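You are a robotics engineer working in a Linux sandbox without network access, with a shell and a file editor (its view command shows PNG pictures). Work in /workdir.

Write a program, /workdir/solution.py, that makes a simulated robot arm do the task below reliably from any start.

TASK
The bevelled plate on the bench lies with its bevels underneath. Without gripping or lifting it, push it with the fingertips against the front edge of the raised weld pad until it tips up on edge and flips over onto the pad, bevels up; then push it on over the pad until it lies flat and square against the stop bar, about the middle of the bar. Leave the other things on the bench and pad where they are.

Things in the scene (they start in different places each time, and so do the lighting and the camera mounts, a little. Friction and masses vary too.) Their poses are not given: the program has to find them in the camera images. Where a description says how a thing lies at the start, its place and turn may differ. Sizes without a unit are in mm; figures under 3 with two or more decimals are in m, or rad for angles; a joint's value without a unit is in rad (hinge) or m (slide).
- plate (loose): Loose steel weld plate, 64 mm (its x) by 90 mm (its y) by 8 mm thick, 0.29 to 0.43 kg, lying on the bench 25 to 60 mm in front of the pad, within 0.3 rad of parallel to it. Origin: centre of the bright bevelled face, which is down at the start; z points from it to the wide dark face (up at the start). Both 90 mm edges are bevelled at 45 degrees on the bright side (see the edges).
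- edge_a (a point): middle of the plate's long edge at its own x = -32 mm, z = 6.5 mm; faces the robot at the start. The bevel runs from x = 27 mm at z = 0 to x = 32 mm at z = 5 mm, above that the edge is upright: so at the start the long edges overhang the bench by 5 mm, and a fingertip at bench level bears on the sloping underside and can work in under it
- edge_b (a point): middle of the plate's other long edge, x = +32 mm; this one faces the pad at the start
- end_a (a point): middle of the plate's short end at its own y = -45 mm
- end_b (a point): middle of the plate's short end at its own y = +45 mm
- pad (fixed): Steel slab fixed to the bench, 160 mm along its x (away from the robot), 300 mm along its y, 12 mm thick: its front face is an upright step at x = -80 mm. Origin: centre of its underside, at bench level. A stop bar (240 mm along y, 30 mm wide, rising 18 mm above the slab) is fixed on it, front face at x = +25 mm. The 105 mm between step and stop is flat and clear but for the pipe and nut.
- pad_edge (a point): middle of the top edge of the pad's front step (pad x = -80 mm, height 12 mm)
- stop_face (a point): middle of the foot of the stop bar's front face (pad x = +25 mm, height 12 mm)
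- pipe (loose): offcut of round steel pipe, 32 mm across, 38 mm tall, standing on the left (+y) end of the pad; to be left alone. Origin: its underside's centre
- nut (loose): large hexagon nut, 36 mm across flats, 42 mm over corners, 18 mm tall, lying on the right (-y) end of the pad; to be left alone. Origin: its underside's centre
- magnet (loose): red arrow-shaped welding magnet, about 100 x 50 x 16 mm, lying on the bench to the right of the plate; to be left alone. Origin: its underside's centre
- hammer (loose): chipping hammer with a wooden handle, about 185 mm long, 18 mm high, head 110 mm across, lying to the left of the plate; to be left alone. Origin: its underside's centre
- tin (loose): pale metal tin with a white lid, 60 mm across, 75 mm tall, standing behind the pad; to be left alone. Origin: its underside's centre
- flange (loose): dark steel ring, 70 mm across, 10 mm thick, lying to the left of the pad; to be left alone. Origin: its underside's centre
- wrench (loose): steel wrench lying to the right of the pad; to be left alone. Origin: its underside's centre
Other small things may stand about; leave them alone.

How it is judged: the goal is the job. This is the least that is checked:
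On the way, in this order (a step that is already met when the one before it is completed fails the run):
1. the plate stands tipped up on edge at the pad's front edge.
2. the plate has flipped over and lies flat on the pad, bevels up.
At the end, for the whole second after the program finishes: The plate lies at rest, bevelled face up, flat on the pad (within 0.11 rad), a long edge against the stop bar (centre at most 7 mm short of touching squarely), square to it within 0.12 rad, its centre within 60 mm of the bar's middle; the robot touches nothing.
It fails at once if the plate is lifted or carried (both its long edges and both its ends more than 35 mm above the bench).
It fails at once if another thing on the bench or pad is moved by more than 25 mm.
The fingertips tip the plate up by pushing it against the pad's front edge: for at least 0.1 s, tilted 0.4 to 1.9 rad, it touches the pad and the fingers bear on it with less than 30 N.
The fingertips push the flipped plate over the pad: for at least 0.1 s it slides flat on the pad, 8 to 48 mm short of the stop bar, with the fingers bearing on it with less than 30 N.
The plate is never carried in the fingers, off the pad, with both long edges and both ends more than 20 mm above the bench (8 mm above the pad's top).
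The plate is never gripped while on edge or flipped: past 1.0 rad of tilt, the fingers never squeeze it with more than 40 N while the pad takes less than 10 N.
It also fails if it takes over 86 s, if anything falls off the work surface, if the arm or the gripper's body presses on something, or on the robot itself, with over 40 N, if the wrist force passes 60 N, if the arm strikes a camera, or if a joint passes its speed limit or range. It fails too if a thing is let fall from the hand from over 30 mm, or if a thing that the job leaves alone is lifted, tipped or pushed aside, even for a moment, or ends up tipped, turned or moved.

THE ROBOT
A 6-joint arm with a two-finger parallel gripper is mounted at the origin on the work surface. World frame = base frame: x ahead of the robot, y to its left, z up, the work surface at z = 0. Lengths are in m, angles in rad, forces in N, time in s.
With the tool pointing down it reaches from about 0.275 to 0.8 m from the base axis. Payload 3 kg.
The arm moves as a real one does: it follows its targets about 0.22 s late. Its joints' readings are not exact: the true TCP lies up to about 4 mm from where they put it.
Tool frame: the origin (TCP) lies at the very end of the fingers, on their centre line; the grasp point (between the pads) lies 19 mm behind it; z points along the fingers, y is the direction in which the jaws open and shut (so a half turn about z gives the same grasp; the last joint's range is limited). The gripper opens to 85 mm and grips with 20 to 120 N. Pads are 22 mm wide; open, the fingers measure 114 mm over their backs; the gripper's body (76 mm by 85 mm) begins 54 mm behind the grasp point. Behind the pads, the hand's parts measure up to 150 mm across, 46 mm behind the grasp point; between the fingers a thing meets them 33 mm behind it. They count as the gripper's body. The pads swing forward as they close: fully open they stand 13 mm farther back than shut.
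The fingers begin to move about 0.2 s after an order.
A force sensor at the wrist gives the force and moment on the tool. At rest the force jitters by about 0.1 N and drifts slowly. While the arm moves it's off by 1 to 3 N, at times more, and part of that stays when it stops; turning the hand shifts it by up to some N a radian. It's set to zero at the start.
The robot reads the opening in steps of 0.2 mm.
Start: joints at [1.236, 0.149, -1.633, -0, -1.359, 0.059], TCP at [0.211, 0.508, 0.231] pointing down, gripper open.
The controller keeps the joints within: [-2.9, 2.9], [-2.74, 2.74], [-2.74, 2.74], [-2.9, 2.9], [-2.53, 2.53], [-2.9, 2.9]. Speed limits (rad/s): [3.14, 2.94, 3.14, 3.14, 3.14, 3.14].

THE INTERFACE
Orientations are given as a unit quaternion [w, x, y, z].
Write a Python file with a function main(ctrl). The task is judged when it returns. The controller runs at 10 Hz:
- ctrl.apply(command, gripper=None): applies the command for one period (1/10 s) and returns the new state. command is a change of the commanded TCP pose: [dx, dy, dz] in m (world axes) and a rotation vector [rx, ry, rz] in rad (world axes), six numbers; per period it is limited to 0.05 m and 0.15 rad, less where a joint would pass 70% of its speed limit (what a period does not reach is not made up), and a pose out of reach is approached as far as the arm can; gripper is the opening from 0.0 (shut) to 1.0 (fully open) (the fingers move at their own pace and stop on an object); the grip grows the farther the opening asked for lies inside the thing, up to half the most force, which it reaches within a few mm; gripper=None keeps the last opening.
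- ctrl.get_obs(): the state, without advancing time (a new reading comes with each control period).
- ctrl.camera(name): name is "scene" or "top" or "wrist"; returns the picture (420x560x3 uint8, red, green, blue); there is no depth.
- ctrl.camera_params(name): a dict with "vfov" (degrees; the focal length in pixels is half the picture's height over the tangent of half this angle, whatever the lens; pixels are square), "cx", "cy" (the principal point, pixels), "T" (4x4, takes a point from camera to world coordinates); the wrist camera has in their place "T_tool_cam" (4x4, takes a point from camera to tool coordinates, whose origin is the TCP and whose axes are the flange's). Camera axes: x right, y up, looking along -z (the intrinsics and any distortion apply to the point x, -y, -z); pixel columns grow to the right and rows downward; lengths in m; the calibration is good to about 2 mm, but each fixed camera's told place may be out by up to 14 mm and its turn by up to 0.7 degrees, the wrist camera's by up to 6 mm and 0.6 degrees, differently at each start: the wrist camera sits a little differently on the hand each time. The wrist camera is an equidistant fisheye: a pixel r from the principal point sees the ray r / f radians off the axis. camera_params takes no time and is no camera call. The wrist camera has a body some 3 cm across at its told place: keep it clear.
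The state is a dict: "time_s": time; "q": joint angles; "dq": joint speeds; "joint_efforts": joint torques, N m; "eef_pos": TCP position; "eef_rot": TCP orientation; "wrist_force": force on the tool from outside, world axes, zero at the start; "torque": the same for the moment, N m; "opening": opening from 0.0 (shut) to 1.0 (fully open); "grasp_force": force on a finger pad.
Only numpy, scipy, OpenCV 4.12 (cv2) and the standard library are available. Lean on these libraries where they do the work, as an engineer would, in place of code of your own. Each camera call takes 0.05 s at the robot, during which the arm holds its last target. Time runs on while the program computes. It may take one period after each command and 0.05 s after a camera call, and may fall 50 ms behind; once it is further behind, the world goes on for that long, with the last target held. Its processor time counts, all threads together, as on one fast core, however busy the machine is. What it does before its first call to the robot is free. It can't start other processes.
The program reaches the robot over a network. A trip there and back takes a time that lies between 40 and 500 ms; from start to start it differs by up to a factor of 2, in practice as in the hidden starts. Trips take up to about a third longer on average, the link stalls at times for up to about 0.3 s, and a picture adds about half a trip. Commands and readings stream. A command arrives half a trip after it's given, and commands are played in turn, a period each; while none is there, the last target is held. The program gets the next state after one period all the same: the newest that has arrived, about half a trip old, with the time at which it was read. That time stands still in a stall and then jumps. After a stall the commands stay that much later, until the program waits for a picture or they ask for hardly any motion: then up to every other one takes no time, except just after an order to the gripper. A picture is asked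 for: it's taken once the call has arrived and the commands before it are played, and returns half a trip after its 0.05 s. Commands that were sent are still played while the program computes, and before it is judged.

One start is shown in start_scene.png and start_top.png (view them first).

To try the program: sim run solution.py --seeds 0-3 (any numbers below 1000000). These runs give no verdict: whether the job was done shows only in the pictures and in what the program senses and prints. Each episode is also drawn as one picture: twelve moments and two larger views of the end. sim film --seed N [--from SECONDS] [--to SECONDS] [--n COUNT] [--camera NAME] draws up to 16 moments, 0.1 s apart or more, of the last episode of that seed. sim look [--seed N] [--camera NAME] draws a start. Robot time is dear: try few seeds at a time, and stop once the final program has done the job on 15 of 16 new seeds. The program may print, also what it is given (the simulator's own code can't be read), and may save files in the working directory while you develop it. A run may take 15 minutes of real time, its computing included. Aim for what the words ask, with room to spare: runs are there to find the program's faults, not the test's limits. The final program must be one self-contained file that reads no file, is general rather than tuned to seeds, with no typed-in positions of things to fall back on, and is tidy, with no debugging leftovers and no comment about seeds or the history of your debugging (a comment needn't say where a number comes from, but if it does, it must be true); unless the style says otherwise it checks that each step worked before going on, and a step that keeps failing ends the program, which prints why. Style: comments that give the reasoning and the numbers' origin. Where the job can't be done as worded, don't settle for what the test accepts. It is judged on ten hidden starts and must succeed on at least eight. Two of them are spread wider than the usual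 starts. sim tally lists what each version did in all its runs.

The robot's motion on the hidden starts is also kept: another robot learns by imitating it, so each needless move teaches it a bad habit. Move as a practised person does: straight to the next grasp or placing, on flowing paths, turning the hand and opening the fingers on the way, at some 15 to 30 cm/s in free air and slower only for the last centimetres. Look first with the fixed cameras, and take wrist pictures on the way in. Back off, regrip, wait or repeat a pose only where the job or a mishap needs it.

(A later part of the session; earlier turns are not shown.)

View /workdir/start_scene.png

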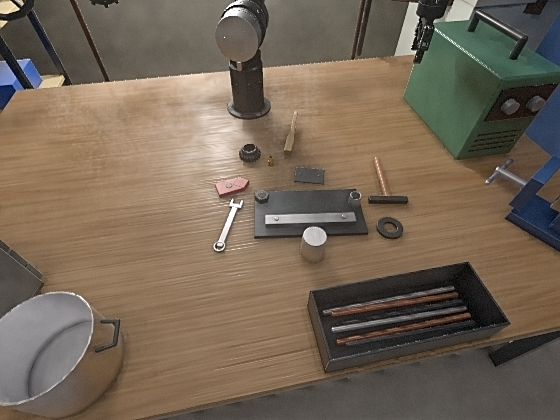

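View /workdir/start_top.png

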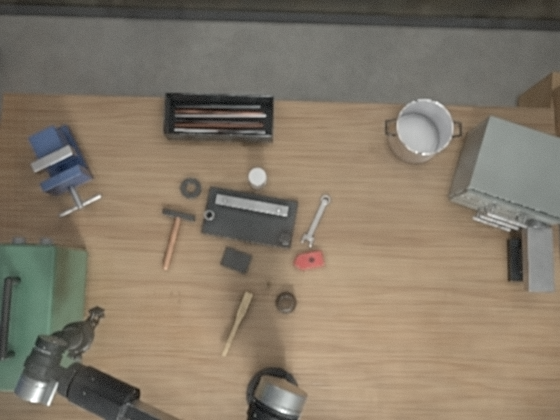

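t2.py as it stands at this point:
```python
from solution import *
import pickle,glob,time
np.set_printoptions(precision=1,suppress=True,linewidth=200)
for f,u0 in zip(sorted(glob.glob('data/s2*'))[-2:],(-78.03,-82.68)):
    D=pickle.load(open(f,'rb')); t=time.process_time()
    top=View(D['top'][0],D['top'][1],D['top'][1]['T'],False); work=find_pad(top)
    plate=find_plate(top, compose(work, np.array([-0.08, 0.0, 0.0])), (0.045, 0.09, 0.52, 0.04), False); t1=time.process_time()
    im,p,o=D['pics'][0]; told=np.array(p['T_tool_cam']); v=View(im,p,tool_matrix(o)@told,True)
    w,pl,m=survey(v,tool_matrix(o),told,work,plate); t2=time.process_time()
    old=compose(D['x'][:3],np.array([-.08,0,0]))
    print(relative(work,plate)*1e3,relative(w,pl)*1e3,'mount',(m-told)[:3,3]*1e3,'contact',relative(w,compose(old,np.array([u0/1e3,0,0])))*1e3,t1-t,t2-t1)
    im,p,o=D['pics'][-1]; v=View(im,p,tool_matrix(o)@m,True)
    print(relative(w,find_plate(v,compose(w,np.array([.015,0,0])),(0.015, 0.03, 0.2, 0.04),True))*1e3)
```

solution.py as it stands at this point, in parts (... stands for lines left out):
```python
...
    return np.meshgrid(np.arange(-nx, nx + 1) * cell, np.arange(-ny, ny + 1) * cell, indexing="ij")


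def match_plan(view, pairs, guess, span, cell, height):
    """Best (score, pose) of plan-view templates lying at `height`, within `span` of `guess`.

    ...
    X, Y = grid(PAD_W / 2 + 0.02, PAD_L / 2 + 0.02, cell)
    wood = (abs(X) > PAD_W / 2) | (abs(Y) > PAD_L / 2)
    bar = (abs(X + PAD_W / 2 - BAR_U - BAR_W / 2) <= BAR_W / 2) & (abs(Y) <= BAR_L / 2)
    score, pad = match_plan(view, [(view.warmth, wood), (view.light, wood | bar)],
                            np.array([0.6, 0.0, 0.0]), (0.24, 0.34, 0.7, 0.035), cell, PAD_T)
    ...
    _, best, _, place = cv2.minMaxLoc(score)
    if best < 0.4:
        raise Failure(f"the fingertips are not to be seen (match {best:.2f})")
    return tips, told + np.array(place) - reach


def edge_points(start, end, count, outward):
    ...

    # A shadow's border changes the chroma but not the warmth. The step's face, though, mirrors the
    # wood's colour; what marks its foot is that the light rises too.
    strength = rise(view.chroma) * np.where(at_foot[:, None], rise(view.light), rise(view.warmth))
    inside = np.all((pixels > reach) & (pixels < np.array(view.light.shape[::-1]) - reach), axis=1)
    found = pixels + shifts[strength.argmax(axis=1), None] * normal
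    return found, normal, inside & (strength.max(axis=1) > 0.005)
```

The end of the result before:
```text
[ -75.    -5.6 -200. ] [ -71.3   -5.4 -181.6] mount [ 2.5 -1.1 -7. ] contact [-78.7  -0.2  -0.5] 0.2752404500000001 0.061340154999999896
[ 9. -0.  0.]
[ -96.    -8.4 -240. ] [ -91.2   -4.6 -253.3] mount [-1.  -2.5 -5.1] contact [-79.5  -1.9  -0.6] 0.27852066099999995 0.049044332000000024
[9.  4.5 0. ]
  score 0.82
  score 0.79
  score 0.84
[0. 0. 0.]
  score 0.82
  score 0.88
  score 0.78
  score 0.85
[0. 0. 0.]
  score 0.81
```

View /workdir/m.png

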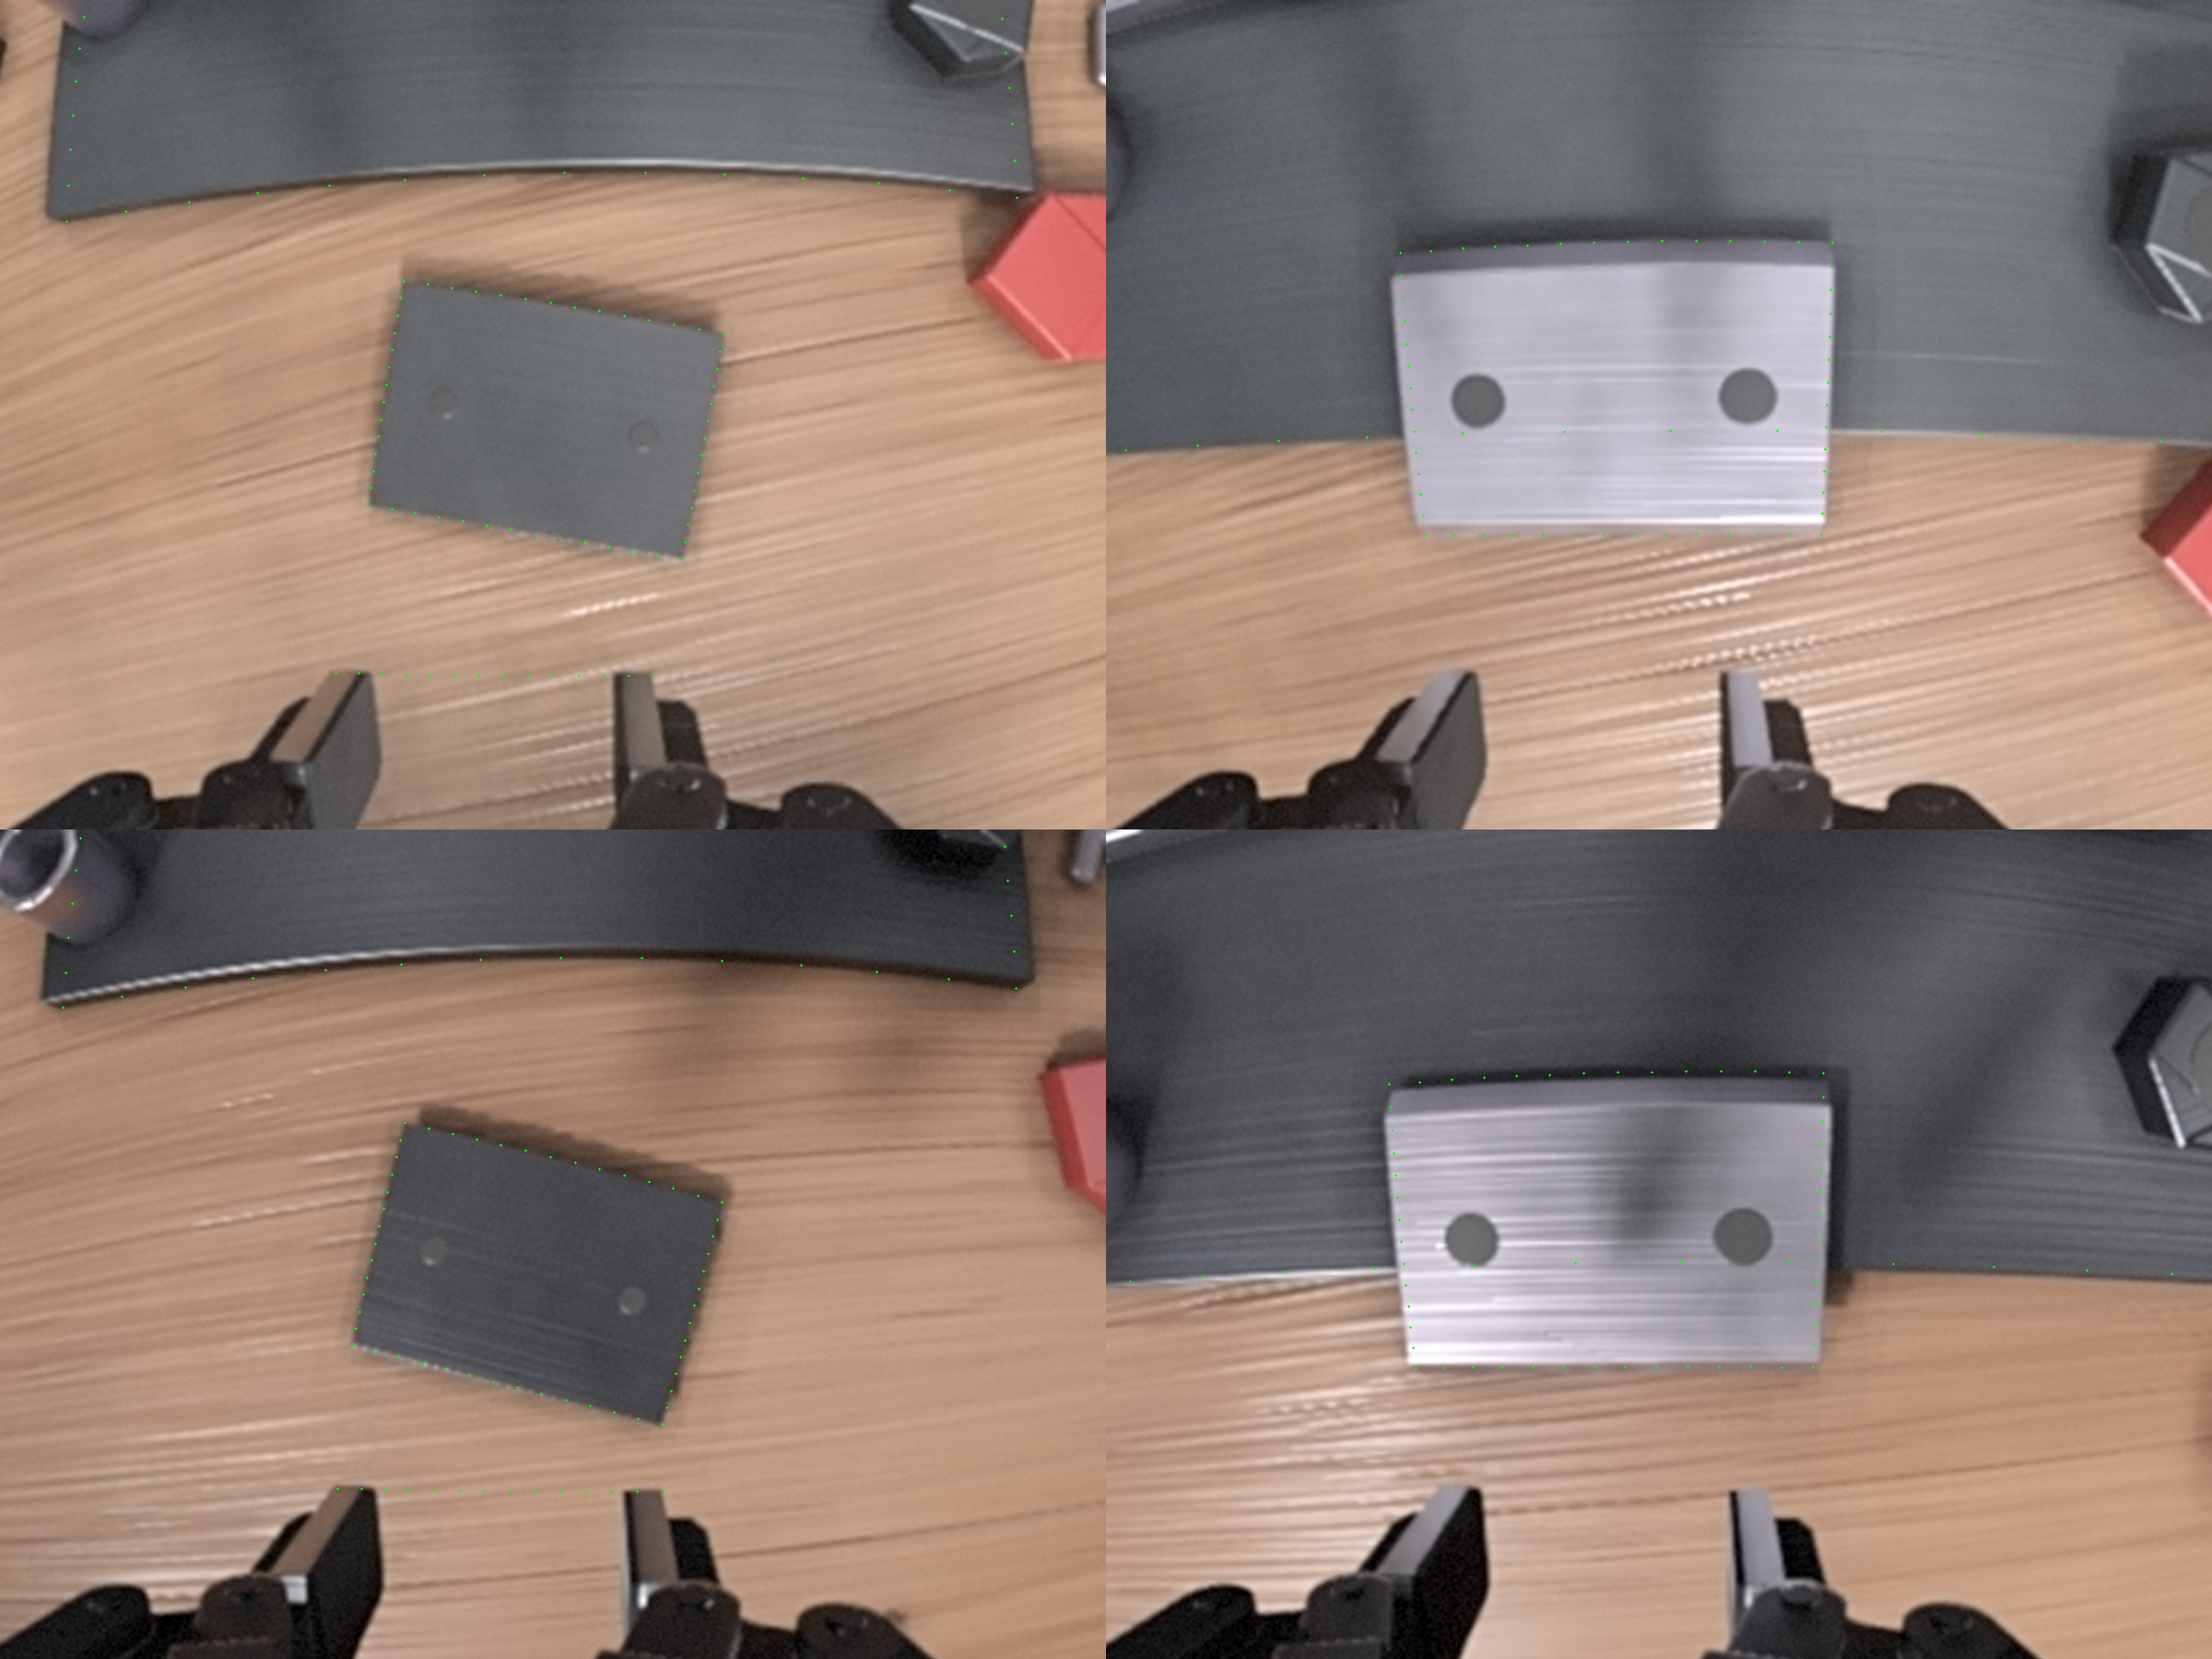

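```bash
cd /workdir; python3 - <<'E'
s=open('solution.py').read()
s=s.replace('''    strength = rise(view.chroma) * np.where(at_foot[:, None], rise(view.light), rise(view.warmth))
''','''    warming = rise(view.warmth)
    support = np.where(at_foot[:, None], rise(view.light), np.minimum(warming, 0.015))
    strength = rise(view.chroma) * support
''').replace("    warming = rise(view.warmth)\n","").replace("np.minimum(warming,","np.minimum(rise(view.warmth),")
s=s.replace("    return tips, told + np.array(place) - reach\n","    # Seen from above, a rounded tip's outline lies 2 mm behind the finger's front face.\n    return tips - [0.002, 0.0, 0.0], told + np.array(place) - reach\n")
open('solution.py','w').write(s)
E
python3 t2.py
cat > wrap.py <<'E'

# ---- development logging (not part of the solution)
import pickle, time as _time
_main=main; _D={'log':[],'pics':[],'ev':[]}
def _hook(name,show=True):
    f=globals()[name]
    def g(*a,**k):
        t0=len(_D['log']); r=f(*a,**k); _D['ev'].append((name,t0,len(_D['log']),r))
        return r
    globals()[name]=g
for _n in ('land','push_home','tip_over','survey','match_plan','flip'): _hook(_n)
_step=Hand.step
def _s(self,p,r=None):
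    _step(self,p,r); _D['bias']=self.bias; _D['log'].append((self.state['time_s'],np.array(p),self.position,self.push,self.state))
Hand.step=_s
class _C:
    def __init__(s,c): s.c=c
    def __getattr__(s,n): return getattr(s.c,n)
    def camera(s,n):
        t=s.c.get_obs()['time_s']; im=s.c.camera(n); o=s.c.get_obs(); _D['pics'].append((im,s.c.camera_params(n),o,o['time_s']-t)); return im
def main(ctrl):
    np.set_printoptions(precision=1,suppress=True,linewidth=200)
    try: _main(_C(ctrl))
    finally:
        fn=f'/workdir/data/r_{int(_time.time()*1000)}.pkl'; pickle.dump(_D,open(fn,'wb')); L=_D['log']
        print(fn,'trip %.2f'%_D['pics'][0][3],'bias %.2f'%(_D['bias'][2]*1e3),'scores',[round(e[3][0],2) for e in _D['ev'] if e[0]=='match_plan'])
        for n,a,b,r in _D['ev']:
            if n=='survey': print('work',r[0]*1e3,'plate',relative(r[0],r[1])*1e3,'mount',(r[2]-_D['pics'][1][1]['T_tool_cam'])[:3,3]*1e3)
            if n=='flip': print('flipped',r[0]*1e3)
            if n=='land': zb=r
            if n in('land','push_home','tip_over'):
                F=[np.linalg.norm(l[3]) for l in L[a+(8 if n!='land' else 0):b+(6 if n!='tip_over' else 0)]]
                x='' if r is None else '%.2f'%(r*1e3)
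                if n=='push_home': x+=' c %.2f..%.2f end %.2f'%tuple(1e3*(z-zb) for z in (min(l[2][2] for l in L[a+8:b]),max(l[2][2] for l in L[a+10:b]),L[b-1][2][2]))
                if n=='tip_over': x='top %.1f F %s'%(1e3*(max(l[2][2] for l in L[a:b])-zb),np.int32(F[::2]))
                print(n,'t %.1f-%.1f'%(L[a][0],L[b-1][0]),'Fmax %.0f'%max(F),x)
E
cat > show.py <<'E'
import pickle,sys,glob,numpy as np
np.set_printoptions(precision=2,suppress=True,linewidth=200)
D=pickle.load(open(sys.argv[1] if sys.argv[1]!='-' else sorted(glob.glob('data/r_*'))[-1],'rb'))
for t,p,m,f,o in D['log']:
    if float(sys.argv[2])<=t<=float(sys.argv[3]): print('%.2f'%t,p*1e3,m*1e3,f,o['joint_efforts'][[1,2,4]])
E
cat solution.py wrap.py > dev.py; sim run dev.py --seeds 6-7
```

```text
[ -75.    -5.6 -200. ] [ -71.    -5.4 -180.4] mount [ 0.1 -1.2 -6.2] contact [-76.1  -0.4  -0.4] 0.23798920600000006 0.0471319939999999
[ 9. -0.  0.]
[ -96.    -8.4 -240. ] [ -90.6   -5.  -255.3] mount [-3.7 -2.7 -3.6] contact [-76.5  -2.3  -0.5] 0.30150144199999995 0.08547316400000016
[9.  4.5 0. ]
seed 6: ran (19.75 s, 0.23 s of it while the program computed)
  peaks (forces smoothed over 0.04 s; joint_speed as a share of its limit): {'wrist_N': 19.98, 'joint_speed': 0.22}
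  printed:
    Done: gap 1.5 mm, -0.00 rad off square, -1 mm from the bar's middle.
    /workdir/data/r_1799215001647.pkl trip 0.14 bias -0.15 scores [0.82, 0.74, 0.87, 0.81, 0.76]
    work [507.2  28.6 -60. ] plate [-57.4   5.9 -90.9] mount [ 2.2 -3.   2.2]
    land t 3.5-7.2 Fmax 13 -2.16
    push_home t 7.3-8.7 Fmax 19 -76.52 c 0.89..1.01 end 0.89
    tip_over t 8.8-13.1 Fmax 21 top 60.5 F [12 12 14 17 20 15 15 16 13 10  8  6  5  3  2  5  7  7]
    flipped [10.5  5.3  0. ]
    push_home t 15.2-17.1 Fmax 17 27.14 c 13.93..14.12 end 14.08
seed 7: ran (20.03 s, 0.3 s of it while the program computed)
  peaks (forces smoothed over 0.04 s; joint_speed as a share of its limit): {'wrist_N': 32.01, 'joint_speed': 0.18}
  printed:
    Done: gap 1.5 mm, -0.00 rad off square, -3 mm from the bar's middle.
    /workdir/data/r_1799215001533.pkl trip 0.22 bias -0.83 scores [0.86, 0.8, 0.87, 0.81, 0.75]
    work [ 540.9  145.  -129. ] plate [-81.8  17.5 179.3] mount [ 1.4  0.7 -0.6]
    land t 3.4-6.2 Fmax 30 -2.08
    push_home t 6.3-8.3 Fmax 22 -76.29 c 0.21..0.39 end 0.21
    tip_over t 8.4-12.7 Fmax 18 top 59.7 F [15 16 18 14 14 14 14 13 10  7  6  4  4  2  1  1  4  4]
    flipped [9.  5.8 0. ]
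    push_home t 15.0-17.3 Fmax 32 30.17 c 13.42..13.51 end 13.42
seed 6 drawn, picture: /workdir/pics/film_13_6.png
seed 7 drawn, picture: /workdir/pics/film_13_7.png
2 run
```

View /workdir/pics/film_13_7.png

```bash
cd /workdir; python3 show.py data/r_1799215001533.pkl 2 30;  python3 show.py data/r_1799215001647.pkl 2 7.5
```

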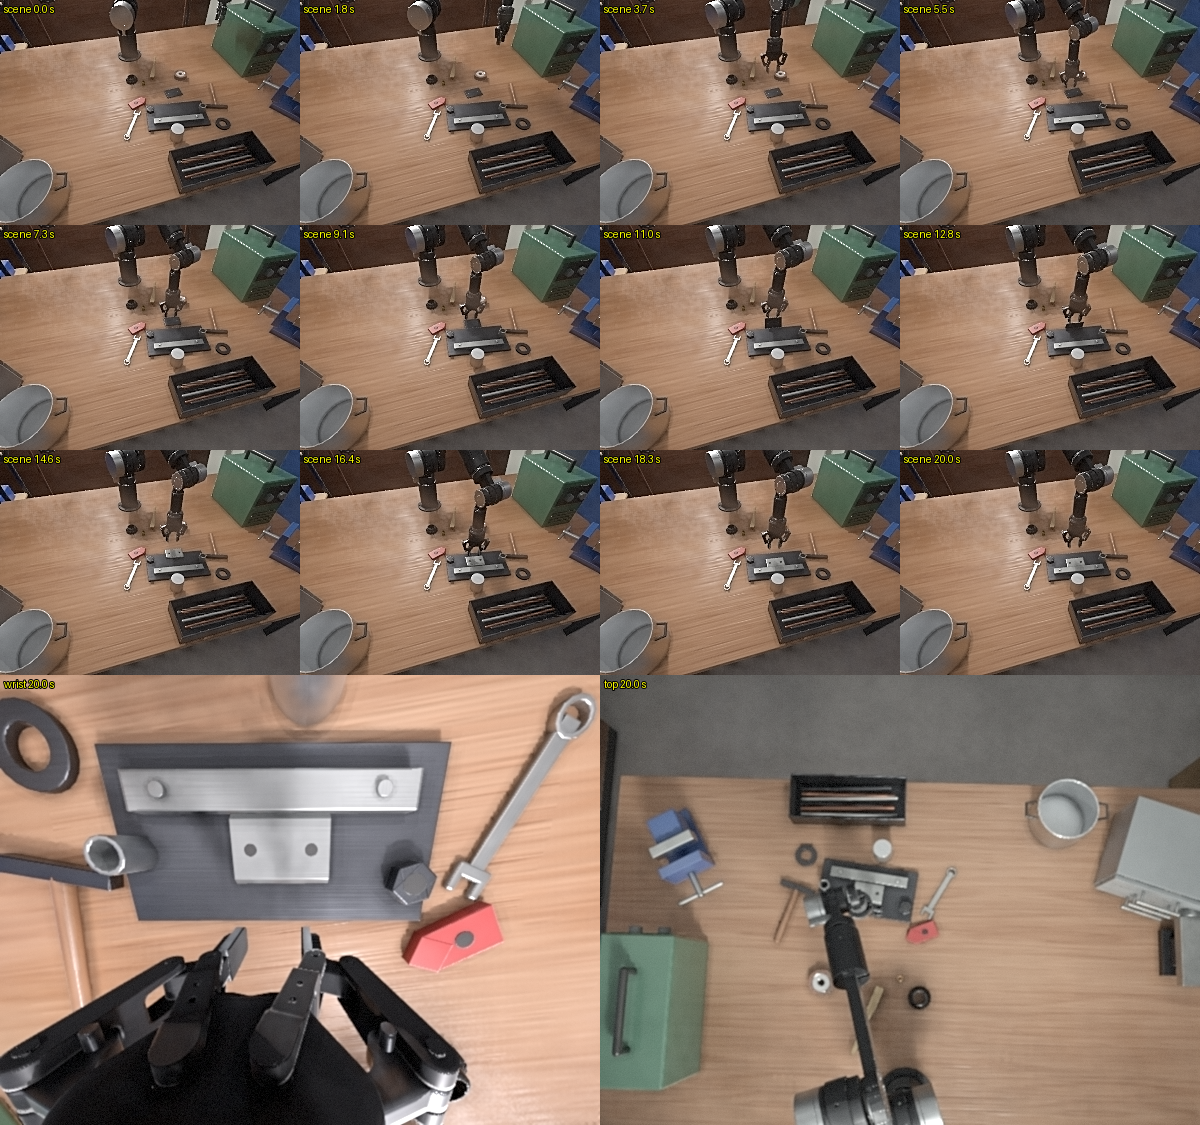

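```text
2.02 [-169.5    53.21  126.24] [-250.81  152.8   166.91] [-2.19 -0.14 -0.14] [-38.1    7.65   2.74]
2.13 [-155.39   36.16  119.37] [-231.57  129.9   157.69] [-0.87  0.3   1.04] [-35.87   7.91   2.81]
2.23 [-144.98   23.6   114.3 ] [-216.39  111.78  150.38] [0.68 1.25 0.27] [-33.96   8.14   2.81]
2.33 [-138.85   16.2   111.32] [-198.44   90.36  141.73] [ 0.58 -1.14  0.72] [-32.32   8.38   2.89]
2.42 [-136.43   13.27  110.14] [-183.51   72.57  134.87] [ 0.47 -0.99 -0.02] [-19.53   9.01   2.76]
2.52 [-136.15   12.93  110.  ] [-168.02   54.74  129.47] [-0.15  0.57  0.03] [9.52 9.22 2.63]
2.63 [-136.15   12.93  110.  ] [-154.04   38.63  124.73] [-0.26  1.48 -0.43] [11.33  8.59  2.45]
2.74 [-136.15   12.93  110.  ] [-144.55   26.7   119.98] [-2.07  0.42  0.42] [10.59  8.3   2.39]
2.83 [-136.15   12.93  110.  ] [-139.92   20.1   116.26] [0.2  0.67 0.38] [5.39 7.96 2.37]
3.30 [-129.24   14.99  110.  ] [-129.27   15.61  110.83] [-0.01  0.3  -0.08] [5.85 7.39 2.45]
3.40 [-129.63   14.95  109.96] [-129.22   15.45  110.7 ] [ 0.08  0.02 -0.1 ] [5.93 7.36 2.45]
3.48 [-132.53   14.66  103.41] [-129.2    15.38  110.64] [0.03 0.01 0.17] [5.93 7.32 2.47]
3.59 [-137.58   14.13   91.03] [-129.21   15.31  110.5 ] [ 0.1  -0.13  0.1 ] [6.79 6.99 2.5 ]
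3.70 [-142.36   13.58   77.53] [-129.51   15.1   109.31] [-0.12  0.1   0.04] [10.99  5.56  2.7 ]
3.78 [-146.24   13.06   63.74] [-130.37   14.52  106.13] [ 0.28  0.07 -0.5 ] [15.37  4.67  2.91]
3.91 [-148.84   12.58   49.65] [-134.2    13.77   95.66] [ 0.48  1.41 -0.94] [16.81  5.64  2.85]
3.99 [-149.53   12.19   35.35] [-138.47   13.93   85.65] [-1.35  0.28  0.09] [16.18  6.68  2.83]
4.09 [-147.6    11.92   21.17] [-142.62   13.35   72.87] [0.71 0.25 0.92] [15.61  7.33  2.76]
4.21 [-143.42   11.83    8.47] [-146.14   12.98   57.94] [0.57 1.36 0.48] [17.72  7.6   2.8 ]
4.30 [-140.8    11.82    1.8 ] [-147.8    12.62   45.73] [ 0.44 -0.06 -0.39] [20.79 12.16  2.66]
4.40 [-140.47   11.82    0.9 ] [-150.15   10.41   30.15] [-0.55  1.14  0.14] [19.48 31.34  2.47]
4.49 [-140.47   11.82    0.9 ] [-150.76    8.57   16.74] [ 0.13 -0.02  0.72] [ 4.59 30.97  2.37]
4.59 [-140.47   11.82    0.9 ] [-148.5     8.33    6.6 ] [ 0.34 -0.01  0.56] [-8.43 27.92  2.05]
4.71 [-140.47   11.82    0.9 ] [-144.95    9.42    1.42] [-0.35  0.29 -0.11] [-9.52 25.34  2.12]
4.79 [-140.31   11.82    0.5 ] [-142.92   10.45    0.68] [ 0.38 -0.09 -0.32] [-4.06 25.24  2.2 ]
4.89 [-140.15   11.82    0.1 ] [-141.6    11.27    0.69] [ 0.35  0.19 -0.09] [ 0.14 25.94  2.23]
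5.00 [-139.99   11.82   -0.3 ] [-140.94   11.74    0.77] [ 0.08  0.05 -0.33] [ 1.77 26.34  2.23]
5.07 [-139.97   11.82   -0.33] [-140.7    11.89    0.67] [0.27 0.17 0.02] [ 2.   26.44  2.26]
5.21 [-139.94   11.82   -0.43] [-140.33   12.01    0.17] [ 0.08  0.11 -0.03] [ 1.44 26.45  2.21]
5.30 [-139.78   11.82   -0.83] [-140.15   12.03   -0.2 ] [0.28 0.34 0.06] [ 0.76 26.42  2.24]
5.39 [-139.62   11.82   -1.23] [-140.03   12.03   -0.45] [0.13 0.23 0.02] [ 0.67 26.49  2.23]
5.50 [-139.48   11.82   -1.55] [-139.95   12.03   -0.63] [ 0.24  0.04 -0.05] [ 1.42 26.5   2.23]
5.59 [-139.41   11.82   -1.73] [-139.8    12.08   -0.77] [ 0.18 -0.07  0.38] [ 1.76 26.46  2.28]
5.70 [-139.36   11.82   -1.87] [-139.66   12.08   -1.14] [-0.07  0.17  0.27] [ 1.41 26.47  2.28]
5.80 [-139.21   11.82   -2.24] [-139.52   12.07   -1.49] [ 0.21  0.03 -0.02] [ 1.01 26.45  2.29]
5.88 [-139.07   11.82   -2.59] [-139.46   12.05   -1.76] [ 0.04 -0.08 -0.1 ] [ 0.88 26.45  2.24]
6.00 [-138.96   11.82   -2.86] [-139.33   12.07   -1.98] [0.03 0.03 0.02] [ 1.31 26.44  2.26]
6.11 [-138.87   11.82   -3.08] [-139.23   12.07   -2.21] [ 1.76  0.35 -5.05] [ 2.15 26.06  2.43]
6.20 [-137.17   11.82   -1.38] [-139.18   12.08   -2.27] [  6.     1.65 -12.73] [ 4.24 25.63  2.84]
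6.30 [-136.71   11.82   -1.38] [-139.14   12.14   -2.29] [ 10.22   3.43 -20.51] [ 6.51 25.49  3.28]
6.40 [-133.33   11.72   -1.38] [-139.13   12.12   -2.34] [ 14.88   4.39 -25.43] [ 7.41 26.78  3.19]
6.51 [-127.03   11.2    -1.38] [-138.4    12.31   -2.2 ] [ 3.74  0.76 -6.7 ] [ 4.85 27.41  2.23]
6.60 [-120.33   10.23   -1.38] [-137.12   12.46   -1.99] [ 0.05  0.27 -0.33] [ 3.51 27.47  1.5 ]
6.70 [-113.67    8.97   -1.38] [-134.85   12.58   -1.8 ] [0.5  0.12 0.05] [ 6.91 29.07  0.38]
6.78 [-107.05    7.55   -1.38] [-131.79   12.64   -1.67] [ 0.36  0.75 -0.06] [ 7.15 28.97 -0.83]
6.90 [-100.43    6.09   -1.38] [-124.85   12.28   -1.67] [ 1.63 -0.82 -0.22] [ 4.28 28.44 -2.35]
7.01 [-93.8    4.71  -1.38] [-118.76   10.82   -1.7 ] [ 2.18 -1.06 -0.63] [ 2.83 27.97 -1.88]
7.08 [-87.12   3.58  -1.38] [-114.04    9.8    -1.71] [ 2.29 -0.68 -0.9 ] [ 2.49 27.89 -2.  ]
7.20 [-80.84   2.92  -1.38] [-106.55    8.09   -1.7 ] [ 2.15 -0.64 -0.96] [ 2.18 27.95 -2.  ]
7.30 [-77.45   2.8   -1.38] [-100.06    6.56   -1.7 ] [ 1.52  0.18 -1.16] [ 2.08 28.24 -2.01]
7.40 [-77.     2.79  -1.38] [-93.61   5.17  -1.69] [ 2.46 -0.42 -0.52] [ 1.65 28.46 -1.72]
7.50 [-77.     2.79  -1.38] [-87.2    4.19  -1.69] [ 2.77 -0.15 -1.07] [-1.48 27.08 -1.8 ]
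7.59 [-77.     2.79  -1.38] [-82.45   3.59  -1.75] [ 2.27 -0.57 -2.1 ] [-4.98 25.55 -1.69]
7.70 [-77.     2.79  -1.38] [-79.2    3.19  -1.84] [ 2.38 -0.58 -1.9 ] [-5.69 25.81 -1.65]
7.79 [-76.     2.79  -1.38] [-78.1    3.06  -1.86] [ 2.43 -0.37 -1.56] [-4.04 26.81 -1.66]
7.91 [-75.     2.79  -1.38] [-77.5    3.06  -1.82] [ 1.85 -0.09 -0.05] [-3.37 27.65 -1.79]
8.00 [-74.     2.79  -1.38] [-77.23   3.06  -1.79] [1.71 0.21 0.48] [-2.5  28.38 -1.96]
8.10 [-73.23   2.79  -1.38] [-76.63   3.14  -1.76] [ 1.5  -0.02  1.11] [-2.38 28.55 -2.24]
8.20 [-72.63   2.79  -1.38] [-76.16   3.09  -1.78] [ 4.13 -2.15 -0.01] [-2.76 28.88 -1.39]
8.31 [-72.16   2.79  -1.38] [-76.05   3.03  -1.87] [ 9.71 -2.92 -4.01] [-2.56 29.68 -0.41]
8.40 [-72.33   2.79   0.37] [-75.98   3.01  -1.93] [13.31 -3.88 -6.7 ] [-2.12 30.45  0.36]
8.51 [-72.4    2.79   1.57] [-75.91   2.94  -2.  ] [16.95 -4.68 -9.78] [-1.67 31.11  1.17]
8.60 [-72.46   2.79   3.35] [-75.87   2.89  -2.03] [18.57 -5.45 -9.72] [-3.08 32.    1.36]
8.70 [-72.44   2.79   5.7 ] [-75.89   2.76  -1.8 ] [16.42 -6.7  -0.02] [-5.12 34.59  0.69]
8.80 [-72.29   2.79   8.61] [-76.02   2.68  -1.24] [14.8  -6.21  1.93] [-6.16 35.62  0.11]
8.89 [-71.98   2.79  11.48] [-76.02   2.64   0.01] [14.47 -6.37  1.92] [-5.7  35.29  0.11]
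8.97 [-71.52   2.79  14.29] [-76.03   2.66   1.36] [14.64 -6.65  1.42] [-5.55 35.35  0.15]
9.11 [-70.9    2.79  17.05] [-75.91   2.66   4.67] [14.75 -6.01  1.66] [-5.61 35.08  0.29]
9.20 [-70.14   2.79  19.75] [-75.71   2.66   7.15] [14.8  -5.76  0.71] [-5.7  34.92  0.47]
9.30 [-69.24   2.79  22.37] [-75.43   2.64   9.93] [15.52 -5.41 -0.3 ] [-5.56 34.75  0.56]
9.37 [-68.19   2.79  24.92] [-75.13   2.64  11.84] [15.58 -5.13 -0.79] [-5.51 34.81  0.68]
9.50 [-67.     2.79  27.39] [-74.4    2.64  15.57] [16.35 -4.76 -2.12] [-5.22 34.77  0.88]
9.60 [-65.68   2.79  29.77] [-73.72   2.62  18.3 ] [17.06 -5.77 -3.02] [-4.92 34.87  1.  ]
9.69 [-64.22   2.79  32.06] [-72.84   2.5   20.78] [15.66 -3.07 -3.3 ] [-4.77 34.69  0.97]
9.80 [-62.64   2.79  34.25] [-70.78   2.16  23.87] [14.13 -1.7  -4.55] [-3.67 33.38  0.98]
9.90 [-60.93   2.79  36.34] [-69.56   2.16  26.43] [13.04 -1.08 -4.75] [-3.79 33.5   0.77]
10.01 [-59.1    2.79  38.32] [-67.96   2.13  29.12] [12.87 -1.71 -5.76] [-3.54 33.07  0.72]
10.08 [-57.16   2.79  40.29] [-66.74   2.14  30.94] [12.64 -0.86 -5.58] [-3.14 32.84  0.72]
10.20 [-55.11   2.79  42.39] [-64.67   2.15  33.66] [12.57 -0.3  -6.43] [-2.79 32.33  0.62]
10.29 [-52.97   2.79  44.38] [-62.88   2.15  35.72] [12.07 -0.74 -7.62] [-2.47 31.84  0.54]
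10.40 [-50.74   2.79  46.24] [-60.63   2.14  38.09] [11.37  0.78 -8.62] [-2.33 31.33  0.39]
10.50 [-48.42   2.79  47.97] [-58.47   2.17  40.23] [10.4   0.26 -8.34] [-2.31 31.17  0.33]
10.60 [-46.03   2.79  49.57] [-56.26   2.17  42.35] [10.01  0.39 -8.73] [-2.05 30.81  0.27]
10.70 [-43.57   2.79  51.05] [-53.71   2.19  44.39] [ 8.99  0.24 -7.75] [-2.27 30.29 -0.4 ]
10.80 [-41.03   2.79  52.39] [-50.99   2.14  46.35] [ 7.7   0.11 -7.21] [-2.19 29.69 -0.58]
10.89 [-38.43   2.79  53.57] [-48.57   2.12  48.04] [ 6.38 -0.26 -6.55] [-2.19 29.26 -0.83]
10.99 [-35.77   2.79  54.61] [-45.89   2.11  49.72] [ 4.46 -0.74 -6.25] [-2.21 28.99 -1.07]
11.10 [-33.06   2.79  55.49] [-43.16   2.24  51.3 ] [ 4.17  0.39 -4.78] [-2.78 29.22 -1.29]
11.20 [-30.3    2.79  56.22] [-40.45   2.24  52.66] [ 4.02  0.45 -5.5 ] [-2.77 28.88 -1.45]
11.30 [-27.52   2.79  56.81] [-37.68   2.24  53.87] [ 3.15  0.77 -4.61] [-2.72 28.67 -1.61]
11.37 [-24.7    2.79  57.25] [-35.89   2.33  54.53] [ 2.59  0.88 -3.73] [-2.61 28.7  -1.68]
11.37 [-21.86   2.79  57.54] [-35.89   2.33  54.53] [ 2.59  0.88 -3.73] [-2.61 28.7  -1.68]
11.37 [-19.01   2.79  57.72] [-35.89   2.33  54.53] [ 2.59  0.88 -3.73] [-2.61 28.7  -1.68]
11.71 [-16.5    2.79  57.85] [-28.22   2.84  56.18] [ 1.24  0.65 -2.85] [-7.99 27.03 -2.08]
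11.78 [-14.24   2.79  57.84] [-27.81   2.88  56.29] [ 1.16  0.92 -2.42] [-5.67 28.64 -2.05]
11.90 [-11.99   2.79  57.68] [-26.71   2.93  56.59] [ 1.27  0.19 -1.54] [-2.6  30.52 -2.21]
11.93 [-9.76  2.79 57.38] [-26.23   2.93  56.69] [ 0.45  0.82 -1.36] [-2.81 30.41 -2.24]
12.07 [-7.56  2.79 56.93] [-22.8    3.09  57.11] [ 0.51  0.62 -0.91] [-4.78 29.29 -2.34]
12.19 [-5.4   2.79 56.34] [-19.41   3.15  57.38] [ 0.14  0.22 -1.71] [-5.85 28.65 -2.39]
12.28 [-3.3   2.79 55.61] [-17.21   3.1   57.51] [ 0.72 -0.03 -2.55] [-5.64 28.53 -2.17]
12.40 [-1.25  2.79 54.75] [-14.46   3.12  57.63] [ 1.29  0.5  -3.83] [-4.75 28.07 -2.04]
12.50 [ 0.73  2.79 53.77] [-12.08   3.13  57.59] [ 1.4   0.86 -5.06] [-4.26 27.61 -2.07]
12.60 [ 2.62  2.79 52.67] [-9.72  3.19 57.42] [ 0.32  0.89 -4.78] [-3.74 26.95 -2.08]
12.70 [ 2.94  2.79 52.39] [-7.5   3.22 56.79] [ 0.47 -0.13 -1.66] [-5.73 28.33 -2.52]
12.77 [ 3.32  2.79 53.28] [-6.35  3.15 56.06] [ 0.24 -0.27  0.1 ] [-7.33 29.5  -2.6 ]
12.88 [ 1.11  2.79 59.57] [-4.36  3.07 55.11] [ 0.49 -0.38  0.12] [-7.73 29.43 -2.51]
13.00 [-11.67   2.79  63.36] [-1.64  3.16 54.3 ] [-0.03 -0.15  0.05] [-7.53 29.07 -2.55]
13.09 [-26.07   2.79  62.98] [ 0.21  3.19 53.53] [ 0.26  0.06 -0.34] [-9.05 28.54 -2.51]
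13.20 [-40.04   2.79  59.45] [ 1.75  3.18 52.64] [-0.06  0.2   0.24] [-12.06  28.19  -2.56]
13.30 [-51.23   2.79  52.16] [ 2.36  3.17 52.45] [-0.28  0.08 -0.23] [-24.47  25.89  -2.24]
13.39 [-54.76   2.79  45.94] [ 2.41  3.2  52.78] [-0.25  0.36  0.81] [-85.57  -0.51   0.06]
13.50 [-55.     2.79  45.  ] [-1.82  1.4  56.33] [-0.48  0.03  0.45] [-86.41  -6.06   3.28]
13.59 [-55.     2.79  45.  ] [-9.99  0.21 59.08] [-0.81  0.57  1.26] [-69.54  -0.9    2.83]
13.69 [-55.     2.79  45.  ] [-22.02   0.21  59.9 ] [0.05 0.78 0.35] [-58.19   1.79   3.11]
13.78 [-55.     2.79  45.  ] [-33.34   0.35  57.71] [ 0.04  0.32 -0.28] [-46.77   6.3    2.8 ]
14.31 [-55.03   2.88  44.38] [-54.12   2.68  44.96] [0.3  0.07 0.07] [-47.92   6.43   2.27]
14.44 [-55.11   3.5   39.74] [-54.6    2.99  44.8 ] [0.03 0.29 0.24] [-47.93   6.16   2.21]
14.53 [-54.57   4.51  31.08] [-54.72   3.11  44.71] [0.06 0.15 0.16] [-47.42   6.02   2.32]
14.63 [-52.54   5.34  21.99] [-54.66   3.31  44.47] [0.18 0.24 0.39] [-34.34   5.77   2.61]
14.71 [-48.32   5.75  14.4 ] [-54.1    3.85  44.19] [ 0.2   0.42 -0.1 ] [-7.22  5.9   2.68]
14.80 [-44.59   5.79  11.64] [-52.83   4.98  42.51] [ 0.26 -0.31 -0.97] [16.78  5.47  2.72]
14.93 [-44.     5.79  11.42] [-52.42   5.53  32.51] [ 0.45 -0.69 -2.13] [ 8.39 12.24  2.48]
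15.02 [-43.56   5.79  11.42] [-53.41   4.98  22.27] [-0.39  0.62  0.24] [-1.3  28.18  2.17]
15.13 [-40.29   5.75  11.42] [-52.79   5.31  13.04] [-0.01  0.24  0.13] [-12.14  30.4    2.19]
15.22 [-34.19   5.52  11.42] [-49.8    6.97  11.28] [-0.52 -0.11  0.18] [-11.37  26.48   2.08]
15.32 [-27.66   5.09  11.42] [-46.86   8.19  11.08] [-0.35  0.18 -0.04] [-3.96 27.92  2.1 ]
15.44 [-21.14   4.51  11.42] [-43.1    7.68  11.3 ] [ 0.39 -0.62  0.24] [ 1.91 30.46  1.6 ]
15.50 [-14.63   3.81  11.42] [-40.13   7.43  11.41] [ 0.53 -0.38  0.12] [ 1.92 30.27  0.62]
15.63 [-8.13  3.06 11.42] [-31.6    7.    11.37] [ 3.06  0.36 -1.57] [-0.6  29.81 -2.22]
15.73 [-1.64  2.28 11.42] [-25.92   6.05  11.26] [ 3.3  -0.09 -3.02] [-1.31 29.17 -1.43]
15.84 [ 4.87  1.53 11.42] [-19.3    5.1   11.39] [ 4.84 -1.1  -6.35] [-0.73 28.54 -1.05]
15.91 [11.38  0.87 11.42] [-14.9    4.64  11.42] [ 4.43 -0.77 -5.51] [-1.25 28.73 -1.36]
16.04 [17.9   0.35 11.42] [-6.28  3.65 11.41] [ 5.12 -0.69 -6.73] [-1.61 28.88 -1.28]
16.13 [24.    0.05 11.42] [-0.32  2.95 11.42] [ 4.63 -0.84 -5.63] [-1.95 28.93 -1.28]
16.23 [27.27  0.   11.42] [ 6.18  2.22 11.41] [ 4.7   0.02 -4.81] [-2.26 29.02 -1.26]
16.34 [27.71  0.   11.42] [13.19  1.55 11.41] [ 5.35  0.17 -4.91] [-2.99 28.9  -1.29]
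16.42 [27.71  0.   11.42] [17.89  1.17 11.43] [ 4.79 -0.28 -6.27] [-5.63 27.56 -1.14]
16.50 [27.71 -0.   11.42] [22.29  0.86 11.37] [ 5.1  -0.62 -7.85] [-8.36 26.01 -0.9 ]
16.63 [27.71 -0.   11.42] [26.44  0.6  11.38] [ 6.05 -0.64 -9.24] [-8.41 25.9  -0.74]
16.72 [28.71 -0.   11.42] [27.52  0.53 11.39] [ 6.22 -0.5  -8.97] [-7.18 26.68 -0.72]
16.84 [29.71 -0.   11.42] [28.17  0.49 11.38] [ 6.37 -0.39 -8.52] [-6.25 27.37 -0.77]
16.90 [30.71 -0.   11.42] [28.29  0.46 11.36] [ 6.11 -0.29 -8.54] [-5.61 27.82 -0.78]
17.04 [31.71 -0.   11.42] [28.88  0.47 11.38] [ 5.97 -0.09 -7.92] [-5.05 28.28 -0.87]
17.13 [32.71 -0.   11.42] [29.61  0.45 11.39] [ 6.03 -0.26 -8.05] [-5.44 28.12 -0.85]
17.20 [33.61 -0.   11.42] [30.21  0.44 11.39] [ 5.81 -0.13 -8.38] [-5.52 28.02 -0.85]
17.31 [34.21 -0.   11.42] [30.45  0.38 11.34] [ 11.25  -1.52 -12.48] [-4.58 28.89  0.44]
17.44 [33.54 -0.   12.13] [30.6   0.38 11.31] [ 17.49  -1.95 -16.89] [-3.47 30.14  1.81]
17.53 [28.61 -0.   17.55] [30.68  0.37 11.27] [ 21.28  -2.64 -19.86] [-2.91 30.74  2.76]
17.64 [20.16 -0.   28.29] [30.75  0.37 11.28] [ 23.64  -2.73 -21.81] [-4.23 30.8   3.5 ]
17.72 [12.54 -0.   40.79] [30.73  0.35 11.31] [ 22.71  -3.   -20.32] [-17.48  27.81   3.12]
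17.82 [ 7.27 -0.   53.39] [30.73  0.33 11.64] [14.59 -4.17 -3.55] [-74.17   6.67   1.31]
17.93 [ 5.37 -0.   60.46] [30.41 -0.07 16.53] [-1.27 -0.39  0.9 ] [-86.24  -0.41  -3.38]
18.03 [ 5.17 -0.   61.42] [23.43 -2.84 27.53] [-1.08  0.68 -0.26] [-69.2    6.75  -2.65]
18.13 [ 5.17 -0.   61.42] [16.22 -3.03 40.56] [1.08 0.21 1.03] [-51.57   8.86  -2.32]
18.24 [ 5.17 -0.   61.42] [11.31 -1.43 52.62] [-0.36 -0.29 -1.04] [-41.06   7.41  -2.09]
18.33 [ 5.17 -0.   61.42] [ 8.81 -0.4  58.1 ] [0.76 0.08 0.01] [-42.88   6.65  -2.05]
2.00 [-167.59  124.44  141.78] [-217.51  231.87  171.  ] [-0.79  0.11  0.44] [-35.16   7.87   2.63]
2.11 [-156.16  100.24  135.42] [-204.96  205.87  164.13] [0.06 0.06 0.49] [-32.06   8.19   2.77]
2.19 [-144.73   76.04  129.07] [-195.33  185.89  158.83] [-0.24  0.02  2.46] [-30.02   8.4    2.71]
2.30 [-133.49   52.25  122.82] [-182.77  159.87  151.97] [-0.03 -1.22 -0.56] [-26.97   8.74   2.84]
2.41 [-123.73   31.6   117.39] [-170.19  133.88  145.14] [-0.18 -0.85  1.5 ] [-24.29   9.05   2.85]
2.50 [-116.54   16.37  113.39] [-159.54  111.84  139.37] [-1.15  1.88 -1.2 ] [-22.31   9.26   2.85]
2.58 [-112.3     7.4   111.04] [-149.55   91.93  135.04] [-0.47  0.87 -1.06] [6.18 9.72 2.96]
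2.69 [-110.63    3.86  110.11] [-136.46   66.85  130.87] [ 0.11 -0.15 -0.16] [25.35  9.21  2.74]
2.81 [-110.43    3.44  110.  ] [-124.88   42.39  125.15] [ 0.18  2.6  -0.4 ] [15.95  8.93  2.62]
2.90 [-110.43    3.44  110.  ] [-118.28   27.08  121.09] [0.31 1.05 1.16] [11.06 10.25  2.51]
3.00 [-110.43    3.44  110.  ] [-113.91   15.29  117.54] [-0.01  0.97  0.46] [12.97 12.77  2.45]
3.10 [-110.43    3.44  110.  ] [-111.89    8.43  114.46] [-0.45 -0.07 -0.19] [10.2  15.12  2.43]
3.41 [-111.83   -1.46  110.  ] [-112.8    -1.13  110.15] [-0.1   0.17 -0.13] [10.52 21.62  2.49]
3.52 [-112.12   -1.33  109.26] [-112.82   -1.33  109.84] [-0.36  0.43  0.11] [10.86 23.88  2.53]
3.62 [-114.24   -0.37  102.59] [-112.84   -1.4   109.67] [-0.2   0.33 -0.04] [11.67 25.72  2.54]
3.72 [-117.83    1.4    90.04] [-112.79   -1.33  109.32] [0.06 0.27 0.05] [16.39 24.92  2.78]
3.82 [-121.05    3.21   76.41] [-112.38   -0.97  107.57] [-0.06  0.7  -0.38] [23.77 16.85  2.98]
3.92 [-123.39    4.92   62.6 ] [-111.68   -0.14  102.83] [-0.55 -0.39 -0.36] [24.82  3.01  2.92]
4.02 [-124.53    6.44   48.61] [-113.97    0.16   92.59] [-0.23  1.04  0.06] [25.39  5.53  2.9 ]
4.12 [-123.98    7.69   34.57] [-118.18    1.36   78.89] [0.61 0.64 0.59] [24.59  8.36  2.99]
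4.21 [-121.24    8.52   20.76] [-120.87    3.2    66.16] [ 0.48  0.01 -0.44] [24.59  8.76  2.95]
4.32 [-116.85    8.82    8.35] [-123.06    4.74   50.68] [ 0.05 -0.32 -0.57] [26.68 18.58  2.74]
4.42 [-114.25    8.84    1.79] [-126.26    5.22   34.53] [ 1.59 -0.82  0.69] [25.05 34.42  2.72]
4.52 [-113.92    8.84    0.9 ] [-125.5     6.71   20.7 ] [0.75 1.02 0.04] [13.06 29.7   2.42]
4.62 [-113.92    8.84    0.9 ] [-122.92    8.47    9.76] [-0.36  0.07  0.27] [-3.91 25.36  2.07]
4.72 [-113.92    8.84    0.9 ] [-121.04    9.51    2.92] [ 0.19 -0.03  0.39] [-10.66  26.42   2.11]
4.82 [-113.92    8.84    0.9 ] [-118.29    9.69    1.04] [-0.31 -0.03  0.05] [-3.29 25.44  2.2 ]
4.92 [-113.76    8.84    0.5 ] [-115.98    9.63    1.18] [-0.26  0.04  0.23] [ 2.84 25.49  2.22]
5.01 [-113.6     8.84    0.1 ] [-114.87    9.44    1.4 ] [-0.13  0.19  0.02] [ 4.94 25.97  2.19]
5.12 [-113.6     8.84    0.1 ] [-114.26    9.23    1.3 ] [-0.09  0.31  0.16] [ 5.5  26.21  2.28]
5.22 [-113.6     8.84    0.1 ] [-113.9     9.13    0.99] [0.28 0.23 0.27] [ 4.56 26.24  2.24]
5.30 [-113.52    8.84   -0.11] [-113.77    9.07    0.71] [0.11 0.21 0.21] [ 3.91 26.31  2.23]
5.42 [-113.41    8.84   -0.39] [-113.65    9.04    0.55] [0.29 0.28 0.06] [ 4.44 26.3   2.25]
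5.49 [-113.34    8.84   -0.55] [-113.57    9.05    0.48] [ 0.12  0.27 -0.16] [ 4.89 26.33  2.27]
5.62 [-113.32    8.84   -0.62] [-113.42    9.07    0.29] [ 0.02  0.1  -0.24] [ 4.82 26.32  2.27]
5.72 [-113.24    8.84   -0.81] [-113.36    9.06    0.06] [ 0.04  0.21 -0.18] [ 4.42 26.3   2.25]
5.82 [-113.15    8.84   -1.04] [-113.3     9.06   -0.11] [ 0.3   0.23 -0.09] [ 4.5  26.33  2.24]
5.90 [-113.08    8.84   -1.21] [-113.24    9.06   -0.21] [0.05 0.15 0.09] [ 4.72 26.35  2.29]
6.02 [-113.04    8.84   -1.31] [-113.15    9.06   -0.41] [0.09 0.33 0.01] [ 4.7  26.29  2.18]
6.12 [-112.96    8.84   -1.51] [-113.06    9.08   -0.6 ] [ 0.22  0.21 -0.04] [ 4.49 26.3   2.23]
6.22 [-112.88    8.84   -1.7 ] [-113.02    9.08   -0.75] [ 0.04  0.06 -0.05] [ 4.51 26.29  2.3 ]
6.30 [-112.82    8.84   -1.85] [-112.95    9.08   -0.88] [0.03 0.03 0.03] [ 4.67 26.3   2.29]
6.40 [-112.77    8.84   -1.98] [-112.91    9.07   -1.07] [0.18 0.07 0.06] [ 4.64 26.29  2.26]
6.51 [-112.69    8.84   -2.17] [-112.83    9.07   -1.26] [0.05 0.04 0.14] [ 4.55 26.3   2.27]
6.62 [-112.62    8.84   -2.36] [-112.76    9.06   -1.43] [-0.01  0.23  0.2 ] [ 4.54 26.29  2.27]
6.72 [-112.55    8.84   -2.53] [-112.69    9.06   -1.59] [0.07 0.11 0.1 ] [ 4.59 26.27  2.31]
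6.82 [-112.49    8.84   -2.69] [-112.62    9.07   -1.77] [-0.08  0.14  0.04] [ 4.53 26.24  2.26]
6.91 [-112.42    8.84   -2.87] [-112.57    9.07   -1.94] [0.04 0.3  0.21] [ 4.46 26.25  2.25]
7.00 [-112.35    8.84   -3.04] [-112.5     9.06   -2.08] [0.13 0.15 0.1 ] [ 4.47 26.23  2.27]
7.12 [-112.29    8.84   -3.18] [-112.41    9.06   -2.24] [ 1.13 -0.01 -3.13] [ 4.89 25.93  2.43]
7.22 [-110.56    8.84   -1.46] [-112.38    9.05   -2.29] [ 3.51  0.36 -7.64] [ 6.16 25.7   2.71]
7.31 [-110.11    8.84   -1.46] [-112.38    9.06   -2.33] [  6.4    0.53 -11.73] [ 7.1  26.3   2.72]
7.42 [-106.71    8.67   -1.46] [-111.69    9.1    -2.13] [-0.17 -0.14 -0.34] [ 5.17 27.49  1.84]
7.50 [-100.43    7.82   -1.46] [-110.47    9.2    -1.65] [0.03 0.52 0.35] [ 6.27 26.75  0.89]
```

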